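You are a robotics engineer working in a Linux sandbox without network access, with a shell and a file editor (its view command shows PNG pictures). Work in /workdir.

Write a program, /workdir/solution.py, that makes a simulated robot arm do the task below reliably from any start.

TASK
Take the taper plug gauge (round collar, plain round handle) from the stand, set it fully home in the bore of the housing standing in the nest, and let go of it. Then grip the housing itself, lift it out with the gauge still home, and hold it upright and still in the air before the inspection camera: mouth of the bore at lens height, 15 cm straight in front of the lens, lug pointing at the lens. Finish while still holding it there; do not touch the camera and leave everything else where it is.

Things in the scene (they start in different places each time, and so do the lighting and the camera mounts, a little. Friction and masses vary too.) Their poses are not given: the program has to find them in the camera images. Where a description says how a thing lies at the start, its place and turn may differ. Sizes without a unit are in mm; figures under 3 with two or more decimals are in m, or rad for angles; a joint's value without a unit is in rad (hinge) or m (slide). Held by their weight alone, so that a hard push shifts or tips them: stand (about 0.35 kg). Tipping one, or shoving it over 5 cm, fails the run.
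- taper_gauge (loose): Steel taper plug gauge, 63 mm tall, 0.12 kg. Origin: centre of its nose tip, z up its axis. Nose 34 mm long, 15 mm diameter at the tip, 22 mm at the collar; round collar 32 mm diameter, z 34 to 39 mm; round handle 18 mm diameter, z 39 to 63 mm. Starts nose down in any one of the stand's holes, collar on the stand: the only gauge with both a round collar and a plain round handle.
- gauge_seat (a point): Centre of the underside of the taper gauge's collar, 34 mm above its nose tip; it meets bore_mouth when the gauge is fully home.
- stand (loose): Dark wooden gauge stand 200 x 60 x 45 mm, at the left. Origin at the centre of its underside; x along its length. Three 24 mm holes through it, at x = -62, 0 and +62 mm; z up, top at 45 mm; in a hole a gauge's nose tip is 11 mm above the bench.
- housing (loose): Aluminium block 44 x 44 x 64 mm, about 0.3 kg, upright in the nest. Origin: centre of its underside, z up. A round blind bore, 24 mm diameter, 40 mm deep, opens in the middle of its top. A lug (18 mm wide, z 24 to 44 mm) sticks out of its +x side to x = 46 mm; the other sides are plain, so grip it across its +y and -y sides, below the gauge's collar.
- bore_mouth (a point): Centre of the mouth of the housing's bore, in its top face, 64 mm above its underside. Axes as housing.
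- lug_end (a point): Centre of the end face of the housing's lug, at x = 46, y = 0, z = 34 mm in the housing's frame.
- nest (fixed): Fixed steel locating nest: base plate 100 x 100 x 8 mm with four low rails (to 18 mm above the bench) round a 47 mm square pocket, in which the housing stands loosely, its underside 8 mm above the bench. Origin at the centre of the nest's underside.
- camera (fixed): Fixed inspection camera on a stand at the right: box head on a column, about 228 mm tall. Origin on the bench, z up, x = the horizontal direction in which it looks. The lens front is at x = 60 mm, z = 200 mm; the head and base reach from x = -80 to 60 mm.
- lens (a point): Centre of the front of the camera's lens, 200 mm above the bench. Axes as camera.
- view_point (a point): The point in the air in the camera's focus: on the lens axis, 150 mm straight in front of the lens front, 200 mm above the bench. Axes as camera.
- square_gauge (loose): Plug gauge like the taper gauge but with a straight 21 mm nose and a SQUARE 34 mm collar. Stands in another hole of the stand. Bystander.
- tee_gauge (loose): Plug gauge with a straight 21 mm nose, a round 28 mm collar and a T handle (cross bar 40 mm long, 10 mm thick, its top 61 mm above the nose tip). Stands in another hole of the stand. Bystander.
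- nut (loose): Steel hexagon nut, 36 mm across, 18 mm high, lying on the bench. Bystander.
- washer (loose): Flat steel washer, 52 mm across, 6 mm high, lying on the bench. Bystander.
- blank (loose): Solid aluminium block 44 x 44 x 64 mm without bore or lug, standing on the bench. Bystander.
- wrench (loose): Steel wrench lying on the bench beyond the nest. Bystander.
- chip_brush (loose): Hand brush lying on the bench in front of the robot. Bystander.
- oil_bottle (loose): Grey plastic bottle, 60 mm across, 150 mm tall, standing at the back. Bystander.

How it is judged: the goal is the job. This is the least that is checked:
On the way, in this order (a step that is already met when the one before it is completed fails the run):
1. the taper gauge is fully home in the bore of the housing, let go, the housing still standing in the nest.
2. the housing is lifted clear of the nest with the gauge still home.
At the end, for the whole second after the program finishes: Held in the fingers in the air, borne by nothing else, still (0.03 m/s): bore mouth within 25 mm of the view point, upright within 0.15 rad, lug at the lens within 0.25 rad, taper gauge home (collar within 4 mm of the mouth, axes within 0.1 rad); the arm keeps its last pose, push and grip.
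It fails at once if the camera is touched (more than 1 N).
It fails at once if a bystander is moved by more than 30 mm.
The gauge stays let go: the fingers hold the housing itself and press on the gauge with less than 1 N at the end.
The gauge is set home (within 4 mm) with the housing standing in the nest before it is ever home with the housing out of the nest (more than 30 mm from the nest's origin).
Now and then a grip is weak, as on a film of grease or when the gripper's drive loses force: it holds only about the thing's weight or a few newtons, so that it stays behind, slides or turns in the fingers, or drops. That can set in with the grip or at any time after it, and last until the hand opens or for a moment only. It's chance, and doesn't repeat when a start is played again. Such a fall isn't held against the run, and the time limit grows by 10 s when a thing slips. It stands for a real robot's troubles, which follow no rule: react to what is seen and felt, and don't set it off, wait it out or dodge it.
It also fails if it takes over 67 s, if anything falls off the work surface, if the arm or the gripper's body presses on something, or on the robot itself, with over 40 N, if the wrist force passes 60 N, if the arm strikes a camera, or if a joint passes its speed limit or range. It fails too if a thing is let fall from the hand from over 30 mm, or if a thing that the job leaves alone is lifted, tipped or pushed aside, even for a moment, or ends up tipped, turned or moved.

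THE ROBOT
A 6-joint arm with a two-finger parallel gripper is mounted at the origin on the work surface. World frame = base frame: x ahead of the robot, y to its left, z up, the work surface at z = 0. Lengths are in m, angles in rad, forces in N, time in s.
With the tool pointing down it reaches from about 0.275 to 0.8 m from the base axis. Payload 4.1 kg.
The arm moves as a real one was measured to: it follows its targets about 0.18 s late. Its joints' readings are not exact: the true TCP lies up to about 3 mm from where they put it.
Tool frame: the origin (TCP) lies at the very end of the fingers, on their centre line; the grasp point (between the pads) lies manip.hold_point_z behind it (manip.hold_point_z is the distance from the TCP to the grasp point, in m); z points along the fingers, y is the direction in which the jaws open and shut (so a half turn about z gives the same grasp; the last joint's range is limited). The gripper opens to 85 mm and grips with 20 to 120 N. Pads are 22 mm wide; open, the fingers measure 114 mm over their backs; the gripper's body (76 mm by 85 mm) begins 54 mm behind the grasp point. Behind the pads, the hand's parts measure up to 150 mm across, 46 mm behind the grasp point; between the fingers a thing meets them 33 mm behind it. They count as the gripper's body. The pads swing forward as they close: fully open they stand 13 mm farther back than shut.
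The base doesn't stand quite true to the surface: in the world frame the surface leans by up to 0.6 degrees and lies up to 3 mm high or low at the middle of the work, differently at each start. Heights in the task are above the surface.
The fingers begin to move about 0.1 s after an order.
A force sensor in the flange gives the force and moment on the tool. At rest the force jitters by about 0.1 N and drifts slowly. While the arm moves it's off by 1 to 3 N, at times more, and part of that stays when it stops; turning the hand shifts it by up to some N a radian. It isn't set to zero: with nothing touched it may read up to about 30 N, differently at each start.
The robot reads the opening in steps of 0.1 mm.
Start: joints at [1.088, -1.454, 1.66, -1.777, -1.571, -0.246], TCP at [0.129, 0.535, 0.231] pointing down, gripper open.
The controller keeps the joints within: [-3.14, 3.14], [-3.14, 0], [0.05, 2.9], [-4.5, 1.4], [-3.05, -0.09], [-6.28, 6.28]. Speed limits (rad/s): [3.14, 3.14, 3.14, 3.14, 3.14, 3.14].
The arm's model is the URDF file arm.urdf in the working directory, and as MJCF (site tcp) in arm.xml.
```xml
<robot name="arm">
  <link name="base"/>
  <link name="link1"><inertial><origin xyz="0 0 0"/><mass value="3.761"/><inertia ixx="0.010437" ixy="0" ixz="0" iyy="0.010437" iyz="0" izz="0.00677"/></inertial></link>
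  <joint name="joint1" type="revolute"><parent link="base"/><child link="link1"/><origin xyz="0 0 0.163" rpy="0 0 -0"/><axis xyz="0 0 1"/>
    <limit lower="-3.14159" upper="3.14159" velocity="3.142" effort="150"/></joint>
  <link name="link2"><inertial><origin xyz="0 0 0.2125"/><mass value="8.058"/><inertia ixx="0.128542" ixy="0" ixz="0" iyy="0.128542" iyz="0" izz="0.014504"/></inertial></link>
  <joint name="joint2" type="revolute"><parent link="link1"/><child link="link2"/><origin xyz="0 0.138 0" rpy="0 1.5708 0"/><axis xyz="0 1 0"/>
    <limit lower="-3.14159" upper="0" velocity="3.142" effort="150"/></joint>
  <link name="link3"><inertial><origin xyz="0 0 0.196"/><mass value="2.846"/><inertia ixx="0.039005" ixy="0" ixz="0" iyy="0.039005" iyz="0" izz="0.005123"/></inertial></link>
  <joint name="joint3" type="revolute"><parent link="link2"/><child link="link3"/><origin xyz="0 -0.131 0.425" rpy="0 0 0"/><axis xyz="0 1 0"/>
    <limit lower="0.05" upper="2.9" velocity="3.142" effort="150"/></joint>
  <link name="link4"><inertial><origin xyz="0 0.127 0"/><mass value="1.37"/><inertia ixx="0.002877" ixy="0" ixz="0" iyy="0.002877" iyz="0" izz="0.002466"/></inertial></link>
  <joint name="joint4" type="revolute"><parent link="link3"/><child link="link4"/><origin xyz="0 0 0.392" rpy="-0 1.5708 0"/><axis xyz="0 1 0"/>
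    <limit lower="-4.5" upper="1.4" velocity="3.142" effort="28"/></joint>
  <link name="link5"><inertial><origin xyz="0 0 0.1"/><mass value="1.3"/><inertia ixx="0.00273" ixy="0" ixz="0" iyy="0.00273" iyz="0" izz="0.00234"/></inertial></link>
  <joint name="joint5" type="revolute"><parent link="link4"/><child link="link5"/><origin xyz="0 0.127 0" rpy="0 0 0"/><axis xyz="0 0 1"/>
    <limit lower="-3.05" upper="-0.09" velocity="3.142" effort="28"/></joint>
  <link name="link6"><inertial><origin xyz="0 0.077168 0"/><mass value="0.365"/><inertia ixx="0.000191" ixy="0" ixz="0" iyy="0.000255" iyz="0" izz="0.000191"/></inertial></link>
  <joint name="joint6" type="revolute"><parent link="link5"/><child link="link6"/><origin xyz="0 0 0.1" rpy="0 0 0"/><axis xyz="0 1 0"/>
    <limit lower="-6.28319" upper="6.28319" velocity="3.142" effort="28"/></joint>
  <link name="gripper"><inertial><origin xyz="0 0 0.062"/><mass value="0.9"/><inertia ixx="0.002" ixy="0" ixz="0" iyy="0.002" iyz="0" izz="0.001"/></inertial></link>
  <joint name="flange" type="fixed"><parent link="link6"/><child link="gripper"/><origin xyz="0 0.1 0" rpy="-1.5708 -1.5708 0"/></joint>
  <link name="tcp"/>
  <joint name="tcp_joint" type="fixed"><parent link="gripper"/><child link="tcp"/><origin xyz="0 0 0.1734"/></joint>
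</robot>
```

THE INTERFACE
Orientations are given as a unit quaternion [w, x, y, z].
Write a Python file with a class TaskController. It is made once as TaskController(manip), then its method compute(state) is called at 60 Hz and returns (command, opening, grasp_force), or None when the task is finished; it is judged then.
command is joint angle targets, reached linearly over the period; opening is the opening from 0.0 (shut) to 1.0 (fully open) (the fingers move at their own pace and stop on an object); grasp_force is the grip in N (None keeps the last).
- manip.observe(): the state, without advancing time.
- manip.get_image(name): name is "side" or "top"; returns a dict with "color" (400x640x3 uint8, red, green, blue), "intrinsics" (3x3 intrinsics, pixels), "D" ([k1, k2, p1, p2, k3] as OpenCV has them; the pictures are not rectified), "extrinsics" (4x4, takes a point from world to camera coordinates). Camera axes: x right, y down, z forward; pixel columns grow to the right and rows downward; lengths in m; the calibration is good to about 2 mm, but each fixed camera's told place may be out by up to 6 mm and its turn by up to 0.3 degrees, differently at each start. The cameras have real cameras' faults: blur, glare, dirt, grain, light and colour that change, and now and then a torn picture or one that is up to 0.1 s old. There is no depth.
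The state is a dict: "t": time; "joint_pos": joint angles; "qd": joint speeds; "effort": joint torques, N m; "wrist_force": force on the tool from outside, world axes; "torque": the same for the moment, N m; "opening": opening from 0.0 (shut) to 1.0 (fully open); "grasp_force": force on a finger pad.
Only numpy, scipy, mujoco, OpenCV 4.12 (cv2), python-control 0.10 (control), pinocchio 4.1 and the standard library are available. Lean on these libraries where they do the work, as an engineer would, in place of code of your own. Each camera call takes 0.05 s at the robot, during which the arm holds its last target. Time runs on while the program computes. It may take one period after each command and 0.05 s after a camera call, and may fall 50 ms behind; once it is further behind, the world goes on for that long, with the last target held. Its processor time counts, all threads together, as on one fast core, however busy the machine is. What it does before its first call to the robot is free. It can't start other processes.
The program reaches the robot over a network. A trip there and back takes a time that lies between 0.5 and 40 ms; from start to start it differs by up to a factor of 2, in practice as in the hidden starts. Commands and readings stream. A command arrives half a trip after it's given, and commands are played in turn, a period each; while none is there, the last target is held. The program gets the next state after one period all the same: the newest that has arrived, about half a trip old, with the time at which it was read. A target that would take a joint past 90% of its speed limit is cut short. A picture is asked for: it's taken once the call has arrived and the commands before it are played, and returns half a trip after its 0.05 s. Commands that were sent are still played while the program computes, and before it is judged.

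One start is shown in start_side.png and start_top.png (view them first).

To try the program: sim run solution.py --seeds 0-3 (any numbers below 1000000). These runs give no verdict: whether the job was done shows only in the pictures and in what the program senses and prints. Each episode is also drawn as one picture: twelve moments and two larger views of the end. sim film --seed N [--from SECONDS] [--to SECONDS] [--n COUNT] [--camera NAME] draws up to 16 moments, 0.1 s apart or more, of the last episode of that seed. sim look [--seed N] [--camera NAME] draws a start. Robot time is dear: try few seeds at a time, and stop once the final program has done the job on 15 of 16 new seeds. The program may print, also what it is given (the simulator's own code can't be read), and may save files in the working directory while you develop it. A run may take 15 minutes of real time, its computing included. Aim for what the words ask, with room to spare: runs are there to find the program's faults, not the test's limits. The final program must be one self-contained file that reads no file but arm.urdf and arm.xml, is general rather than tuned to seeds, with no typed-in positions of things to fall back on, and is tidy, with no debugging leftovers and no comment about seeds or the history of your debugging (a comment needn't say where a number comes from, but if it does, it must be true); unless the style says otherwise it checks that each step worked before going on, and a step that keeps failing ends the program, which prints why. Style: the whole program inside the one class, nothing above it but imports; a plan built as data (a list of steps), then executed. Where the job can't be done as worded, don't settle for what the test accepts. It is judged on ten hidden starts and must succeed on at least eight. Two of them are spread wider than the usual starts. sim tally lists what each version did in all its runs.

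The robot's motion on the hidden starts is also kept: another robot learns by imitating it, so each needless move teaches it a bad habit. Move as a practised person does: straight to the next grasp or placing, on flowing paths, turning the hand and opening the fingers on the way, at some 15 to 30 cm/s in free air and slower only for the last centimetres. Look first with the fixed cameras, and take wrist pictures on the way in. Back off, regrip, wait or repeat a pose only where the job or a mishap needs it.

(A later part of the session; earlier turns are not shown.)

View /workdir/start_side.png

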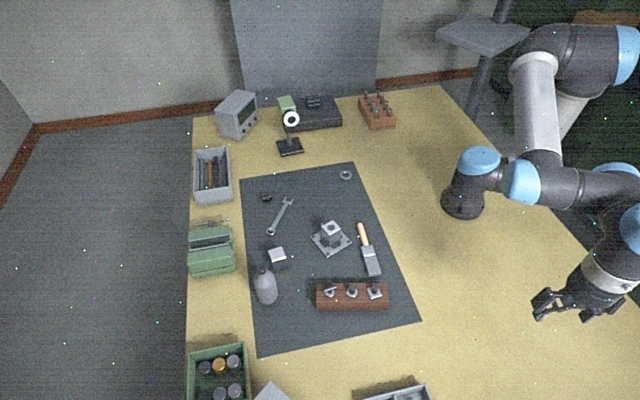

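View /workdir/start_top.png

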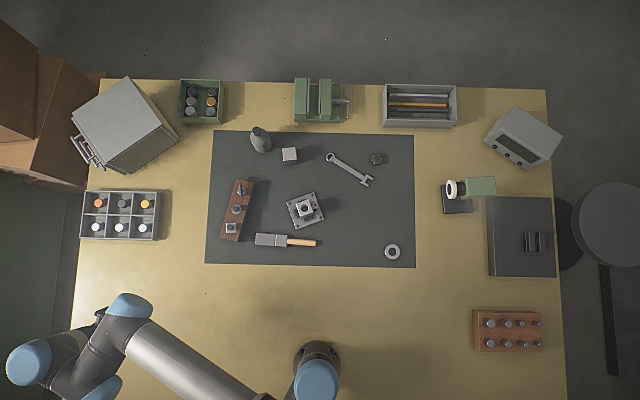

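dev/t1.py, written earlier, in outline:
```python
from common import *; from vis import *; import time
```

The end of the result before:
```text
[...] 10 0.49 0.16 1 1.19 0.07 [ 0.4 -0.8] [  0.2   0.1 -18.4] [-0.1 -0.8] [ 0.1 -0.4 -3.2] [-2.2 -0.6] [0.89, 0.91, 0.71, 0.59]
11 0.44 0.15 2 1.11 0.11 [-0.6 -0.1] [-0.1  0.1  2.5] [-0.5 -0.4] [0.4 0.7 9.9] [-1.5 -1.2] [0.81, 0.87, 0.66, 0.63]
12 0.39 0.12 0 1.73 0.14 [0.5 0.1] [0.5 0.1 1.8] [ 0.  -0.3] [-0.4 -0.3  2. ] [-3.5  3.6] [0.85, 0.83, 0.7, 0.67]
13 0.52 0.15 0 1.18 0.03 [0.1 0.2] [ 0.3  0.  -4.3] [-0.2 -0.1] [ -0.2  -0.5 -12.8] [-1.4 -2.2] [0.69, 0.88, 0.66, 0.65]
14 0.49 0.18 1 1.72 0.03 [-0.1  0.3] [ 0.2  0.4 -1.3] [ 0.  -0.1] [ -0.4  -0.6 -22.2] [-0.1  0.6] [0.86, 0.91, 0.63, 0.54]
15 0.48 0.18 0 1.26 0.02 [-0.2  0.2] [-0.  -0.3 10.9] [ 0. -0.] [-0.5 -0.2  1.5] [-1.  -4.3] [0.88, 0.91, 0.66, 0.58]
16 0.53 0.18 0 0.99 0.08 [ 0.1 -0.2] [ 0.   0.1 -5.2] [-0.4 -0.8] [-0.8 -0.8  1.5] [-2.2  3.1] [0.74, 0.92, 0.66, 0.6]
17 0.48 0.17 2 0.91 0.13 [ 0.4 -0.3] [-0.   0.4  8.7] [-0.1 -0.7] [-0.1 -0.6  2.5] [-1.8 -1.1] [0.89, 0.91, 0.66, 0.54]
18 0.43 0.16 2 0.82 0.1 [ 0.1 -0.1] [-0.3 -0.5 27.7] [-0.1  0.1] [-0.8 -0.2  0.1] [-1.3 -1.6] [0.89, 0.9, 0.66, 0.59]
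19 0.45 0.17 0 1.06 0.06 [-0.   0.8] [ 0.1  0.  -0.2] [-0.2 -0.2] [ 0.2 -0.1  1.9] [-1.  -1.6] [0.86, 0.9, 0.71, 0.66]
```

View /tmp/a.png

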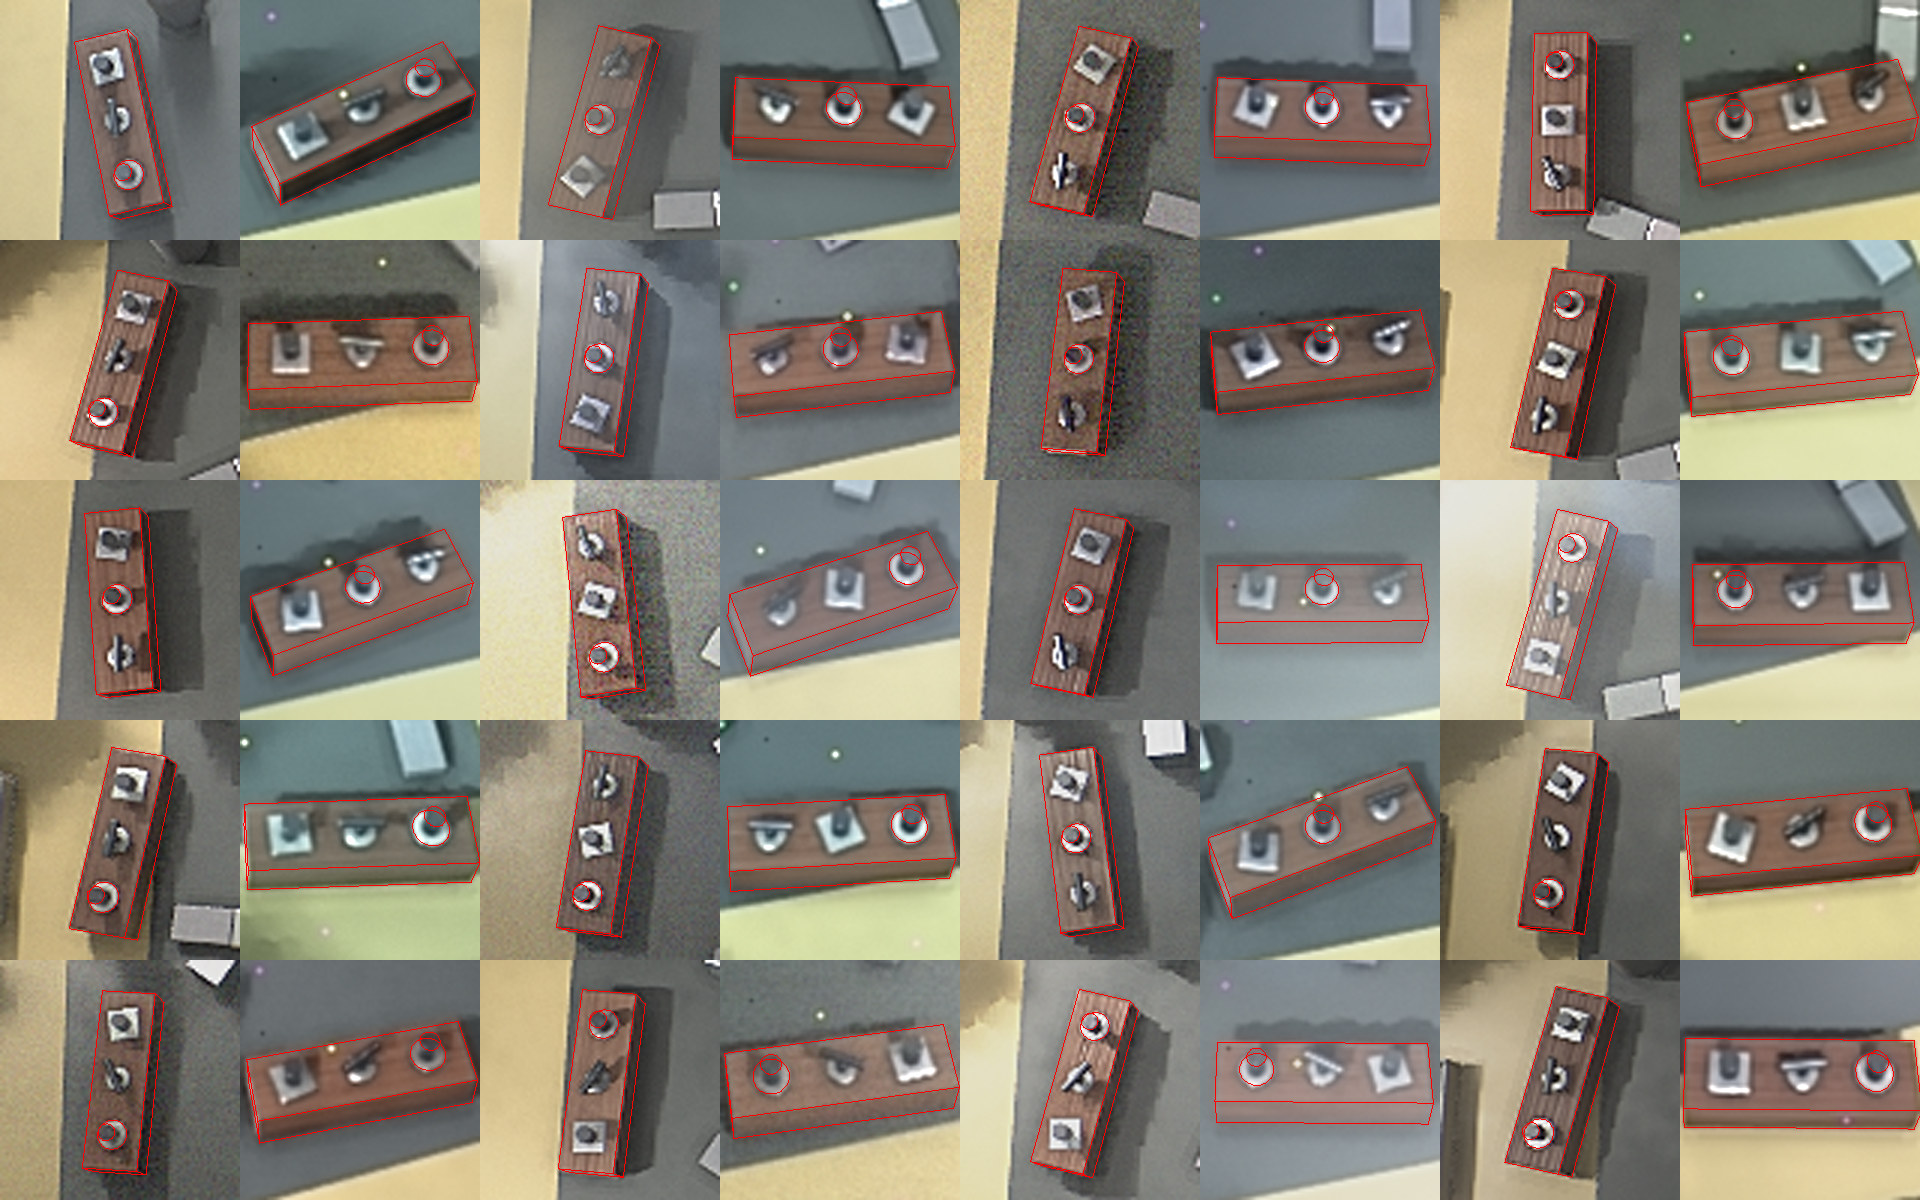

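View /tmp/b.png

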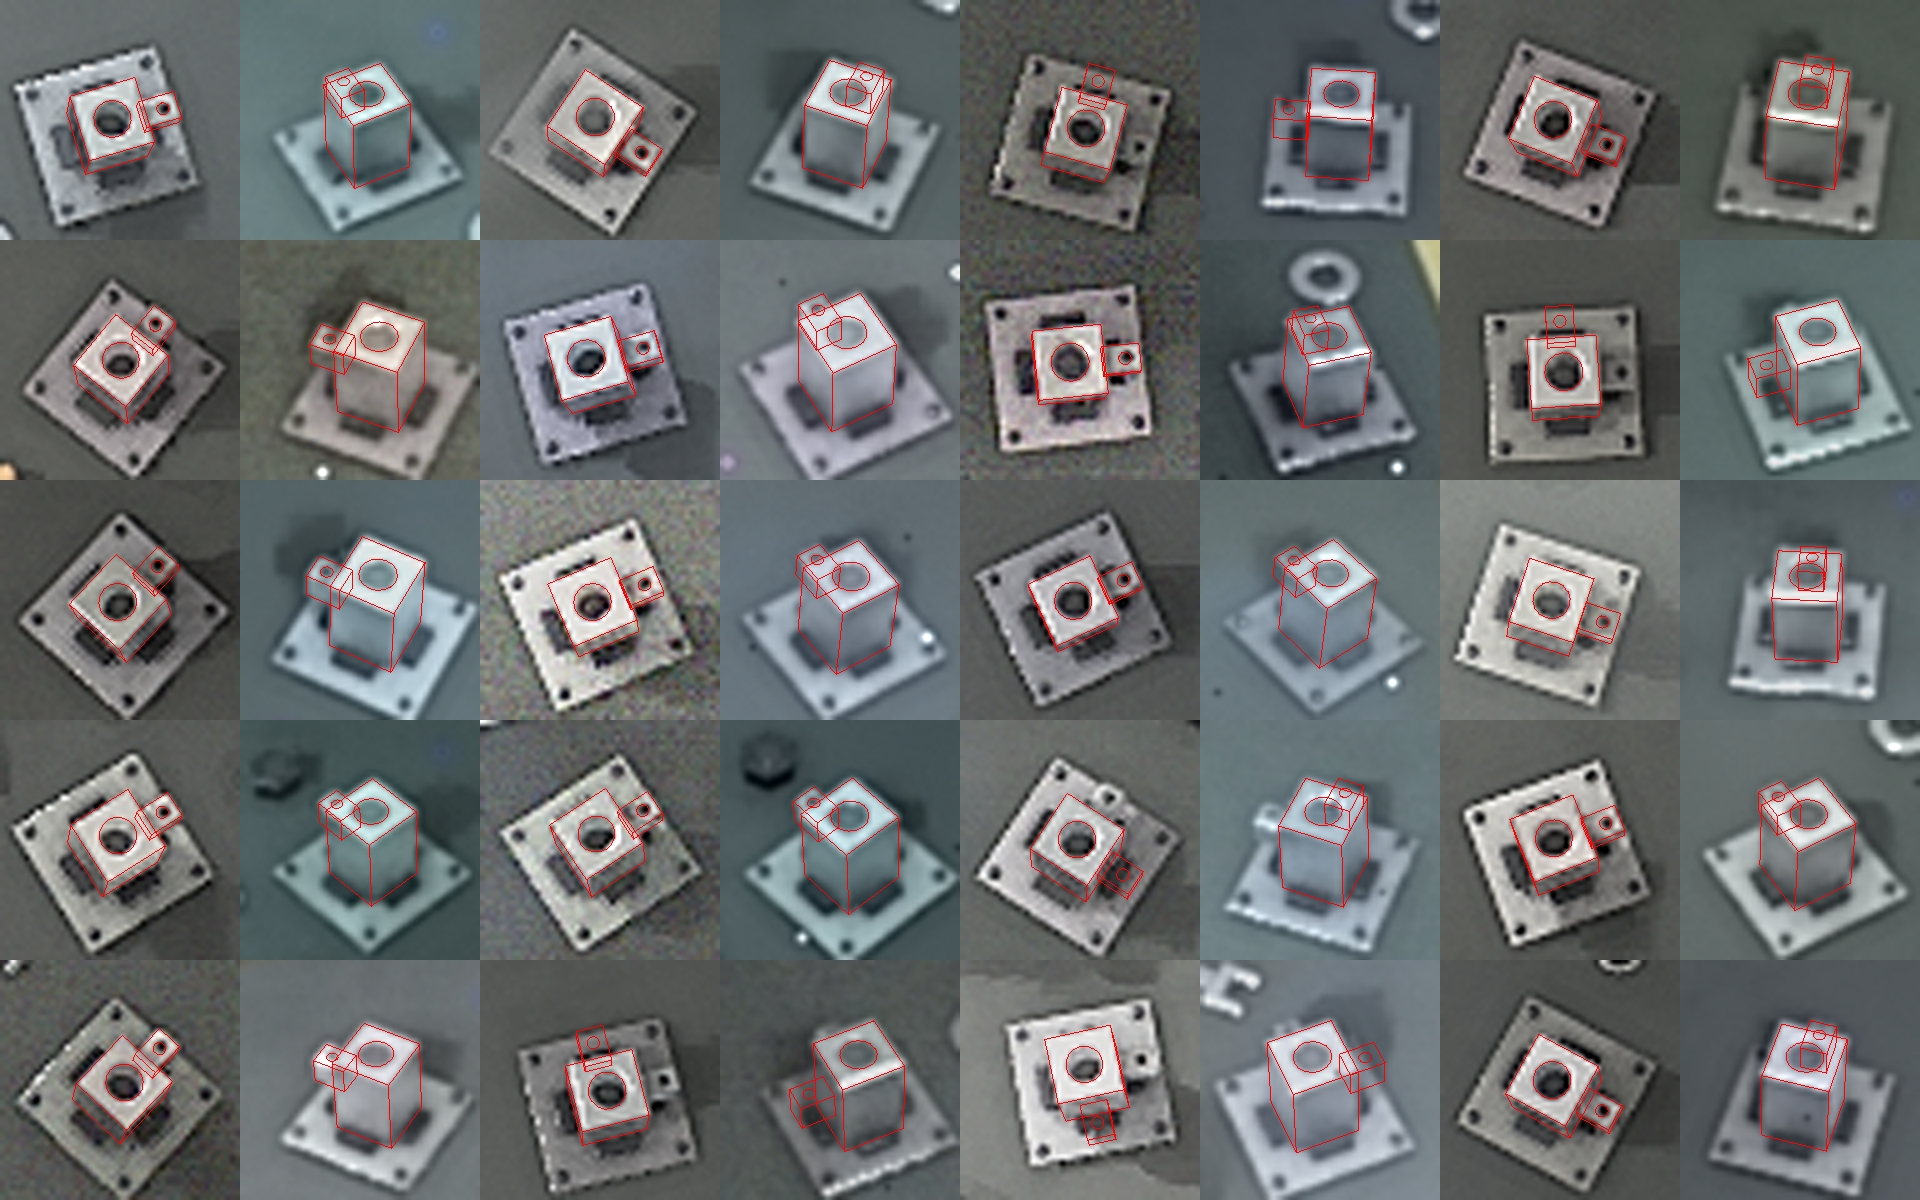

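```bash
cd /workdir/dev; cat > t4.py <<'E'
from t1 import *
from scipy.ndimage import map_coordinates
R=pickle.load(open('/tmp/R.pkl','rb'))
for s in range(20):
    d=load(s);v=V._view(d['top'][:3]);p=R[s]['nest']['top'];g=np.log(v['image'].mean(2)+10)
    a=np.arange(8)*np.pi/4;ring=np.r_[[[0,0,0]],.007*np.c_[np.cos(a),np.sin(a),0*a]]
    off=np.array([(x,y,.052) for x in np.arange(.032,.0391,.001) for y in np.arange(-.003,.0031,.001)])
    o=[]
    for k in range(4):
        P=(off[:,None]+ring)@V._turn(p[2]+k*np.pi/2).T+[p[0],p[1],0];uv=V._project(v,P)
        I=map_coordinates(g,[uv[...,1],uv[...,0]],order=1);c=np.sort(I[:,1:],1)[:,:3].mean(1)-I[:,0]
        o.append((round(float(c.max()),2),(off[c.argmax(),:2]*1e3).round().tolist()))
    print(s,o)
E
python t4.py
```

```text
0 [(1.39, [39.0, 0.0]), (-0.33, [32.0, 3.0]), (0.21, [36.0, 1.0]), (0.24, [39.0, -3.0])]
1 [(1.74, [37.0, 1.0]), (-0.06, [32.0, 1.0]), (-0.04, [32.0, 0.0]), (0.04, [37.0, -3.0])]
2 [(1.53, [39.0, 1.0]), (-0.2, [32.0, 2.0]), (-0.07, [32.0, -3.0]), (0.14, [32.0, 0.0])]
3 [(1.74, [37.0, -1.0]), (-0.29, [32.0, -1.0]), (-0.4, [37.0, 3.0]), (0.07, [37.0, 0.0])]
4 [(0.23, [33.0, 3.0]), (1.64, [38.0, -1.0]), (-0.2, [32.0, -1.0]), (0.02, [38.0, -3.0])]
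5 [(1.09, [36.0, 0.0]), (-0.12, [32.0, -1.0]), (-0.11, [32.0, 1.0]), (0.18, [39.0, -3.0])]
6 [(1.88, [38.0, 0.0]), (-0.48, [32.0, -3.0]), (-0.12, [33.0, -3.0]), (0.36, [34.0, -2.0])]
7 [(1.61, [38.0, 0.0]), (-0.53, [32.0, 3.0]), (0.0, [33.0, -1.0]), (0.09, [37.0, 3.0])]
8 [(0.28, [39.0, 3.0]), (1.67, [38.0, 1.0]), (-0.17, [32.0, 3.0]), (-0.01, [34.0, 2.0])]
9 [(1.74, [38.0, 1.0]), (-0.27, [32.0, -1.0]), (-0.02, [33.0, 0.0]), (0.05, [32.0, -3.0])]
10 [(1.68, [39.0, 0.0]), (-0.26, [32.0, 0.0]), (-0.15, [33.0, 0.0]), (-0.04, [35.0, 0.0])]
11 [(0.77, [39.0, 1.0]), (-0.09, [32.0, -3.0]), (-0.07, [32.0, 2.0]), (0.09, [39.0, 3.0])]
12 [(2.13, [37.0, 0.0]), (-0.45, [38.0, 1.0]), (0.55, [38.0, 0.0]), (0.05, [32.0, -3.0])]
13 [(1.47, [39.0, 1.0]), (-0.0, [32.0, -3.0]), (0.12, [35.0, -2.0]), (0.29, [39.0, 1.0])]
14 [(0.02, [32.0, -2.0]), (1.31, [39.0, -1.0]), (-0.44, [38.0, 0.0]), (0.04, [36.0, 1.0])]
15 [(1.8, [37.0, 0.0]), (-0.37, [32.0, -3.0]), (0.19, [33.0, 1.0]), (0.22, [38.0, -2.0])]
16 [(-0.02, [34.0, -3.0]), (1.96, [38.0, -1.0]), (-0.4, [39.0, 3.0]), (0.12, [37.0, -1.0])]
17 [(1.53, [37.0, 2.0]), (-0.37, [32.0, -1.0]), (-0.08, [34.0, 0.0]), (0.3, [38.0, -3.0])]
18 [(2.25, [38.0, 0.0]), (-0.12, [32.0, 3.0]), (-0.16, [32.0, -3.0]), (0.16, [32.0, -3.0])]
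19 [(1.75, [36.0, 1.0]), (-0.2, [32.0, 1.0]), (-0.36, [38.0, -2.0]), (0.01, [35.0, 0.0])]
```

```bash
cd /workdir/dev; cat > exp1.py <<'E'
import sys,pickle,time
import mujoco
from scipy.ndimage import map_coordinates
from collections import deque
class TaskController(Vision):
    DT=1/60
    def __init__(self, manip):
        cv2.setNumThreads(1)
        self.manip=manip;self.shapes=self._make_shapes();self.log=[];self.rec=[]
        self.model=mujoco.MjModel.from_xml_path('arm.xml');self.data=mujoco.MjData(self.model)
        self.state=manip.observe();self.q=np.array(self.state['joint_pos'])
        self.p,self.R=self._fk(self.q);self.gap=.085;self.squeeze=40;self.tag=''
        self.forces=deque(maxlen=30)
        self.run=self._job()
    def _fk(self,q):
        self.data.qpos[:]=q;mujoco.mj_kinematics(self.model,self.data)
        return self.data.site_xpos[0].copy(),self.data.site_xmat[0].reshape(3,3).copy()
    def _ik(self,p,R,q,rounds=3):
        J=np.zeros((6,6))
        for _ in range(rounds):
            p0,R0=self._fk(q);mujoco.mj_comPos(self.model,self.data);mujoco.mj_jacSite(self.model,self.data,J[:3],J[3:],0)
            e=np.r_[p-p0,Rotation.from_matrix(R@R0.T).as_rotvec()]
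            q=q+np.linalg.solve(J.T@J+1e-6*np.eye(6),J.T@e)
        return q
    def compute(self,state):
        self.state=state;self.tcp,self.Rm=self._fk(state['joint_pos']);self.forces.append(state['wrist_force'])
        self.rec.append(dict(state,cmd=self.p.copy(),tcp=self.tcp,gap=self.gap,tag=self.tag,R=self.Rm))
        try: next(self.run)
        except StopIteration:
            f='logs/t%d.pkl'%time.time_ns();print(f);pickle.dump(self.rec,open(f,'wb'));return None
        self.q=self._ik(self.p,self.R,self.q)
        return self.q,self.gap/.085,self.squeeze
    def F(self,n=3): return np.mean(list(self.forces)[-n:],0)
    def down(self,yaw): return self._turn(yaw)@np.array([[0,1.,0],[1,0,0],[0,0,-1]])
    def move(self,p,T,R=None):
        p0=self.p.copy();R0=self.R;w=Rotation.from_matrix((R0 if R is None else R)@R0.T).as_rotvec();n=int(T*60)
        for i in range(1,n+1):
            u=i/n;s=u**3*(10-15*u+6*u*u);self.p=p0+(p-p0)*s;self.R=Rotation.from_rotvec(w*s).as_matrix()@R0;yield
    def wait(self,T):
        for i in range(int(T*60)): yield
    def near(self,yaw):
        c=np.arctan2(self.R[1,1],self.R[0,1]);return c+(yaw-c+np.pi/2)%np.pi-np.pi/2
    def grip(self,w):
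        f0=self.F(10);ax=self.R[:,1];o=0
        while self.gap>w:
            self.gap-=.025/60;yield
            f=(self.F()-f0)@ax
            if abs(f)>.45:
                o=np.sign(f)*max(self.state['opening']*.085-w,0)/2;print('touch',o,self.state['opening']*.085,self.gap);break
        yield from self.move(self.p+o*ax,.4);yield from self.wait(.3)
        self.gap=0;yield from self.wait(.7)
        print('grip',self.state['opening']*.085,self.state['grasp_force'],self.F(10)-f0)
        return o*ax
    def _job(self):
        views={n:self._view([self.manip.get_image(n) for i in range(3)]) for n in('top','side')};V=self
        st=V._find(views,'stand',((.2,.85),(0,.6)),np.arange(0,np.pi,np.pi/18)-np.pi/2,[(1,-1.5,.5)],V.MAT,.045)
        ne=V._find(views,'nest',((.25,.8),(-.35,.35)),np.arange(0,np.pi/2,np.pi/16)-np.pi*.75,[(1,1,1)],V.MAT,.03)
        h,m=V._pick_gauge(views,st)
        G={n:st[n][:2]+V._turn(st[n][2])[:2,0]*V.HOLES[h] for n in st}
        print(G,ne,self.R)
        c=(G['side']-G['top']+ne['side'][:2]-ne['top'][:2])/2*[.5,.35]
        g=G['top']+c;b=ne['top'][:2]+c
        yield
        self.tag='approach';self.gap=.042
        yield from self.move(np.r_[g,.11],2,self.down(self.near(st['top'][2]+np.pi/2)))
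        yield from self.move(np.r_[g,.057],.7);yield from self.wait(.6)
        self.tag='grip';o=yield from self.grip(.018);b=b+o[:2]
        self.tag='lift';yield from self.move(self.p+[0,0,.09],.9);yield from self.wait(.5)
        self.tag='carry';yield from self.move(np.r_[b,.13],1.6)
        self.tag='insert';yield from self.wait(.3);f0=self.F(6)
        while self.p[2]>.074:
            self.p=self.p-[0,0,(.03 if self.p[2]>.093 else .01)/60];yield
            f=self.F()-f0
            if f[2]>5 or np.hypot(*f[:2])>10: break
        print('stop',self.tcp,f);yield from self.wait(.6);print(self.F(6)-f0)
        self.tag='release';self.gap=.068;yield from self.wait(.6)
        yield from self.move(self.p,1,self.down(self.near(ne['top'][2]+np.pi/2)))
        self.tag='down';yield from self.move(self.p-[0,0,.03],.7);yield from self.wait(.6)
        self.tag='grip2';yield from self.grip(.044)
        self.tag='lift2';yield from self.move(self.p+[0,0,.03],.6);yield from self.wait(.6)
E
mkdir -p ../logs; cat vis.py exp1.py > e.py; cat > run.sh <<'E'
#!/bin/bash
cd /workdir; sim run $1 --seeds $2 > /tmp/o.txt 2>&1; cat /tmp/o.txt
python - <<'P'
import re,os
for blk in re.split(r'(?m)^(?=seed \d+:)',open('/tmp/o.txt').read()):
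    m=re.match(r'seed (\d+):.*?(logs/t\d+.pkl)',blk,re.S)
    if m: os.rename(m[2],'logs/s%s.pkl'%m[1])
P
E
chmod +x run.sh; ./run.sh dev/e.py 0-1; python -c "import matplotlib; print(matplotlib.__version__)"
```

```text
seed 0: ran (20.87 s, 0.12 s of it while the program computed)
  peaks (forces smoothed over 0.04 s; joint_speed as a share of its limit): {'wrist_N': 4.9, 'joint_speed': 0.66}
  printed:
    {'top': array([0.47763402, 0.28767172]), 'side': array([0.46850361, 0.28448873])} {'top': array([ 0.48937581, -0.04742614, -2.17161924]), 'side': array([ 0.48308248, -0.04631052, -2.16036228])} [[ 2.34570438e-01  9.72099125e-01 -4.53949244e-07]
     [ 9.72099125e-01 -2.34570438e-01 -1.64482810e-05]
     [-1.60958427e-05  3.41699682e-06 -1.00000000e+00]]
    touch 0.0019136416861826704 0.02182728337236534 0.019083333333333292
    grip 0.01766487119437939 3.496992699801922 [0.67025859 0.16036058 0.11808344]
    stop [ 0.48508358 -0.04965906  0.07554213] [ 0.19557559 -0.06483648  0.19024118]
    [ 0.29582169 -0.20390422 -0.02757662]
    grip 0.043248477751756435 41.64917707443237 [-0.16948565  0.03513864  3.82957176]
    logs/t1799217439237448065.pkl
seed 1: ran (19.79 s, 0.13 s of it while the program computed)
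  peaks (forces smoothed over 0.04 s; joint_speed as a share of its limit): {'wrist_N': 20.61, 'joint_speed': 0.84}
  printed:
    {'top': array([0.46604338, 0.3022549 ]), 'side': array([0.46989059, 0.29340289])} {'top': array([ 0.50825278, -0.08851762, -1.30040407]), 'side': array([ 0.51216625, -0.09692151, -1.29760853])} [[ 2.34593769e-01  9.72093495e-01  1.06904254e-05]
     [ 9.72093495e-01 -2.34593769e-01  4.80727848e-06]
     [ 7.18103132e-06  9.26433541e-06 -1.00000000e+00]]
    touch 0.005010070257611243 0.028020140515222485 0.02533333333333328
    grip 0.016040515222482433 39.24985885620117 [-0.33766881 -0.17901238  2.31413808]
    stop [ 0.5114507  -0.09679019  0.08422723] [ 0.16005732 -3.24155543  5.42200824]
    [-3.67524965 -2.44831441 21.89706248]
    grip 0.042943911007025756 40.36161884665489 [1.64093383 1.24805372 6.21096806]
    logs/t1799217410604435542.pkl
seed 0 drawn, picture: /workdir/pics/film_22_0.png
seed 1 drawn, picture: /workdir/pics/film_22_1.png
2 run
3.11.2
```

```bash
cd /workdir; mv data/s000.pkl /tmp/x; mv data/s001.pkl data/s000.pkl; mv /tmp/x data/s001.pkl; cat > dev/plot.py <<'E'
import pickle,sys,numpy as np,matplotlib;matplotlib.use('Agg');import matplotlib.pyplot as P
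S=sys.argv[1].split(',');t0,t1=(float(sys.argv[2]),float(sys.argv[3])) if len(sys.argv)>2 else (0,99)
fig,A=P.subplots(6,len(S),figsize=(19,14),sharex='col',squeeze=False)
for s,a in zip(S,A.T):
    r=[x for x in pickle.load(open('/workdir/logs/s%s.pkl'%s,'rb')) if t0<x['t']<t1];g=lambda k:np.array([x[k] for x in r]);t=g('t')
    a[0].plot(t,g('cmd')[:,2]*1e3,t,g('tcp')[:,2]*1e3);a[0].plot(t[1:],np.linalg.norm(np.diff(g('cmd'),axis=0),axis=1)*6e4/2,'k',lw=.5);a[0].set_title('z, speed/2 '+s)
    a[1].plot(t,(g('tcp')-g('cmd'))*1e3);a[1].set_ylim(-5,5);a[1].set_title('tcp-cmd')
    a[2].plot(t,g('wrist_force')-r[0]['wrist_force']);a[2].set_ylim(-6,10);a[2].set_title('F')
    a[3].plot(t,g('torque')-r[0]['torque']);a[3].set_title('T')
    a[4].plot(t,g('gap')*1e3,t,g('opening')*85);a[5].plot(t,g('grasp_force'))
    for i in range(1,len(r)):
        if r[i]['tag']!=r[i-1]['tag']:
            for x in a:x.axvline(t[i],c='k',lw=.4)
            a[5].text(t[i],1,r[i]['tag'],rotation=90)
    for x in a:x.grid(alpha=.3)
P.tight_layout();P.savefig('/tmp/p.png',dpi=100)
E
python dev/plot.py 0,1
```

View /tmp/p.png

View /workdir/pics/film_22_0.png

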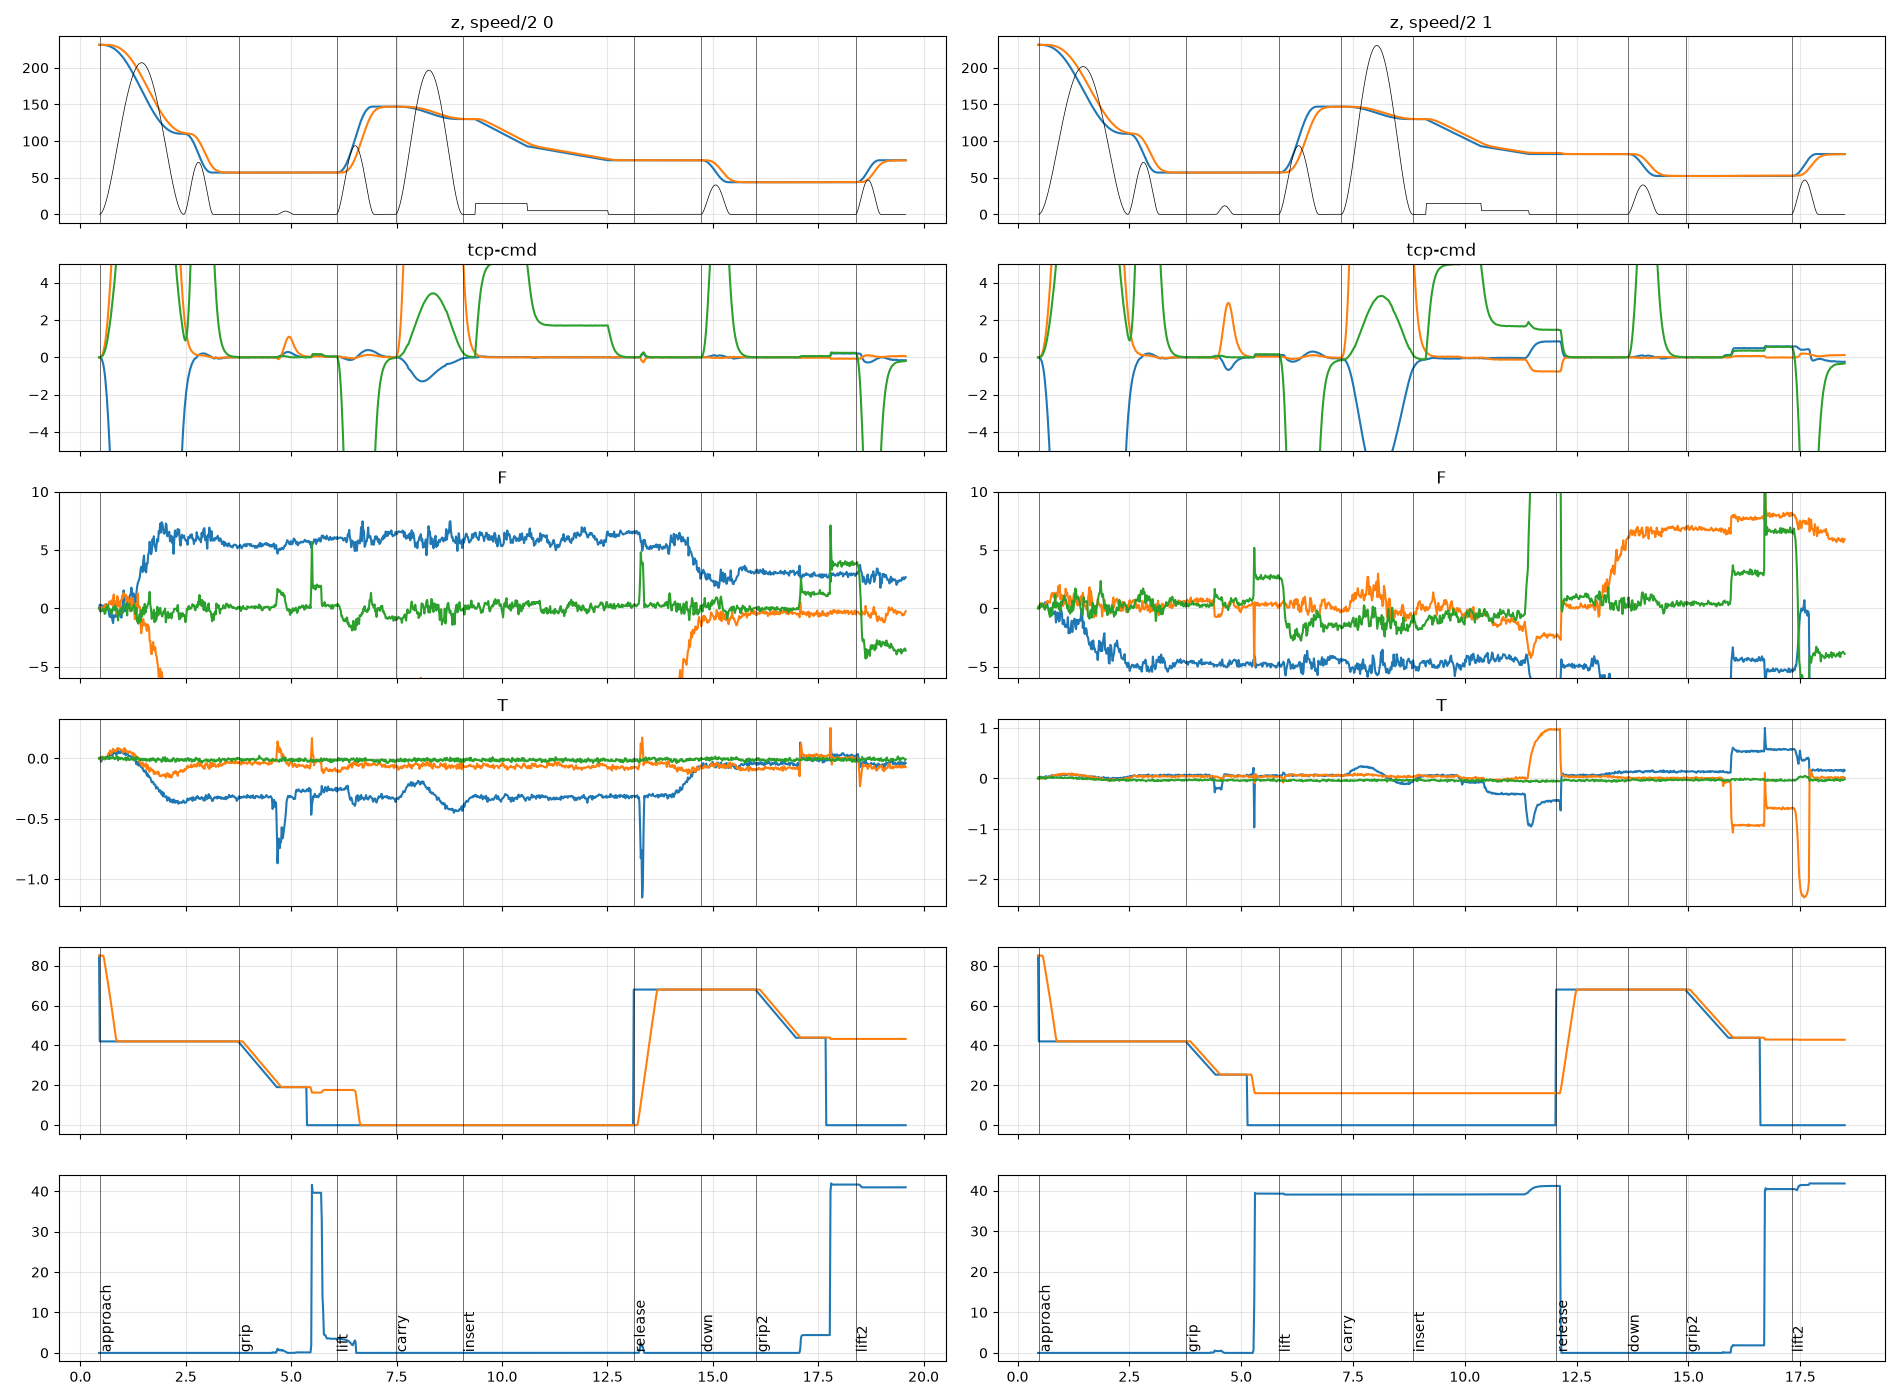

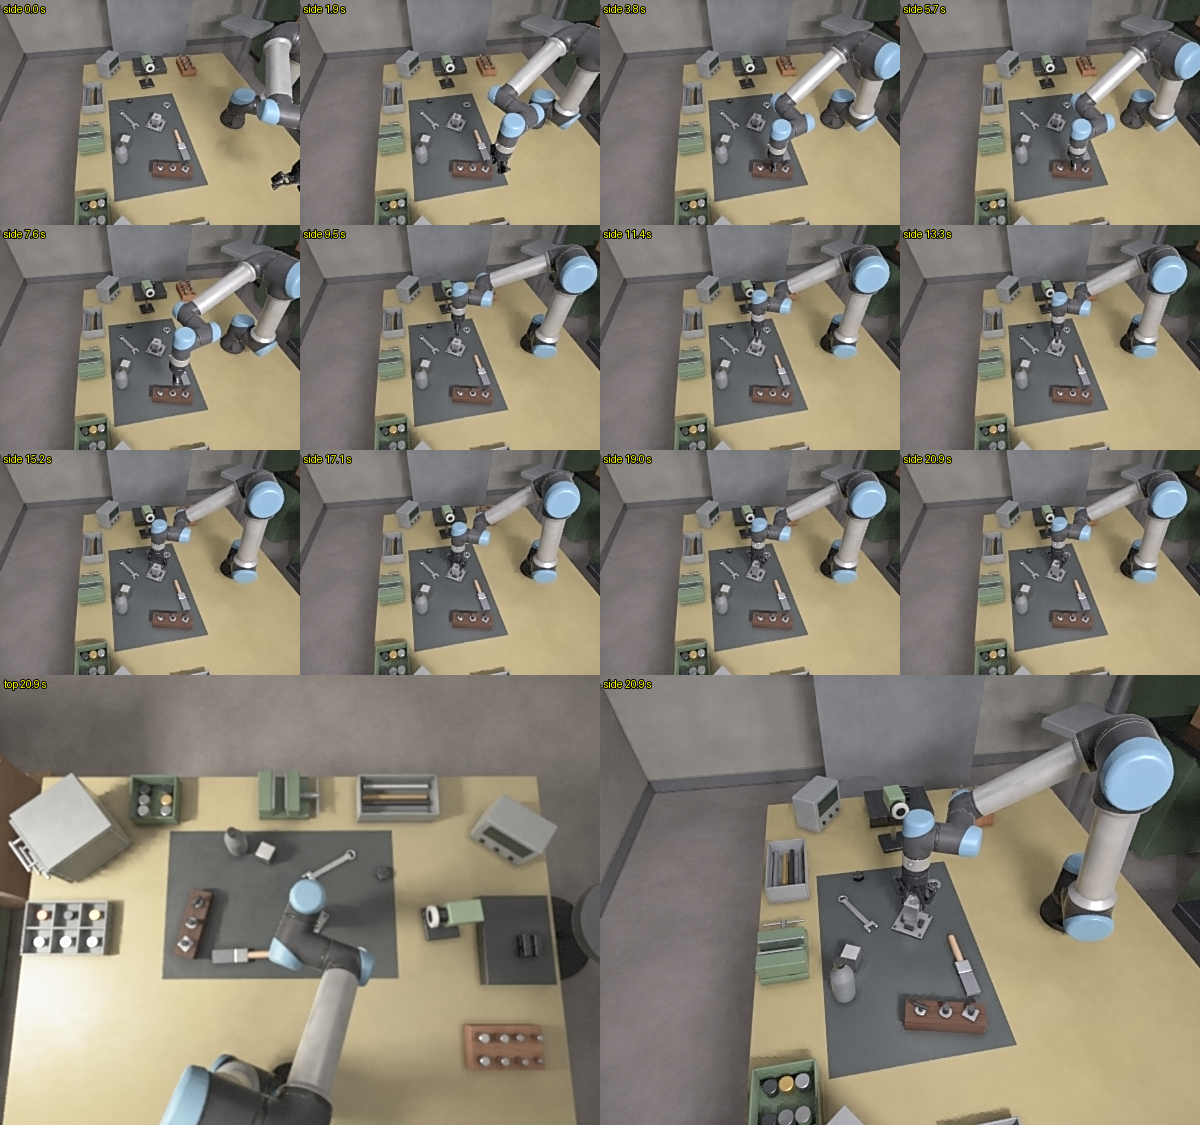

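```bash
cd /workdir; python - <<'E'
import pickle,numpy as np,matplotlib;matplotlib.use('Agg');import matplotlib.pyplot as P
fig,A=P.subplots(3,5,figsize=(19,11),sharex='col')
for (s,t0,t1),a in zip([(0,3.2,6.8),(1,3.2,6.5),(1,8.6,12.5),(0,15.3,19),(1,14.2,18.4)],A.T):
    r=[x for x in pickle.load(open('logs/s%s.pkl'%s,'rb')) if t0<x['t']<t1];g=lambda k:np.array([x[k] for x in r]);t=g('t');R=r[30]['R']
    T=(g('torque')-g('torque')[20:35].mean(0))@R;F=(g('wrist_force')-g('wrist_force')[20:35].mean(0))@R
    a[0].plot(t,T[:,1]/.17,t,-T[:,0]/.17,t,T[:,2]/.02);a[0].set_ylim(-3,3);a[0].grid()
    a[1].plot(t,F);a[1].set_ylim(-3,3);a[1].grid()
    a[2].plot(t,g('opening')*85,t,g('grasp_force')*10);a[2].set_ylim(0,70);a[2].grid()
P.tight_layout();P.savefig('/tmp/p.png')
E
```

View /tmp/p.png

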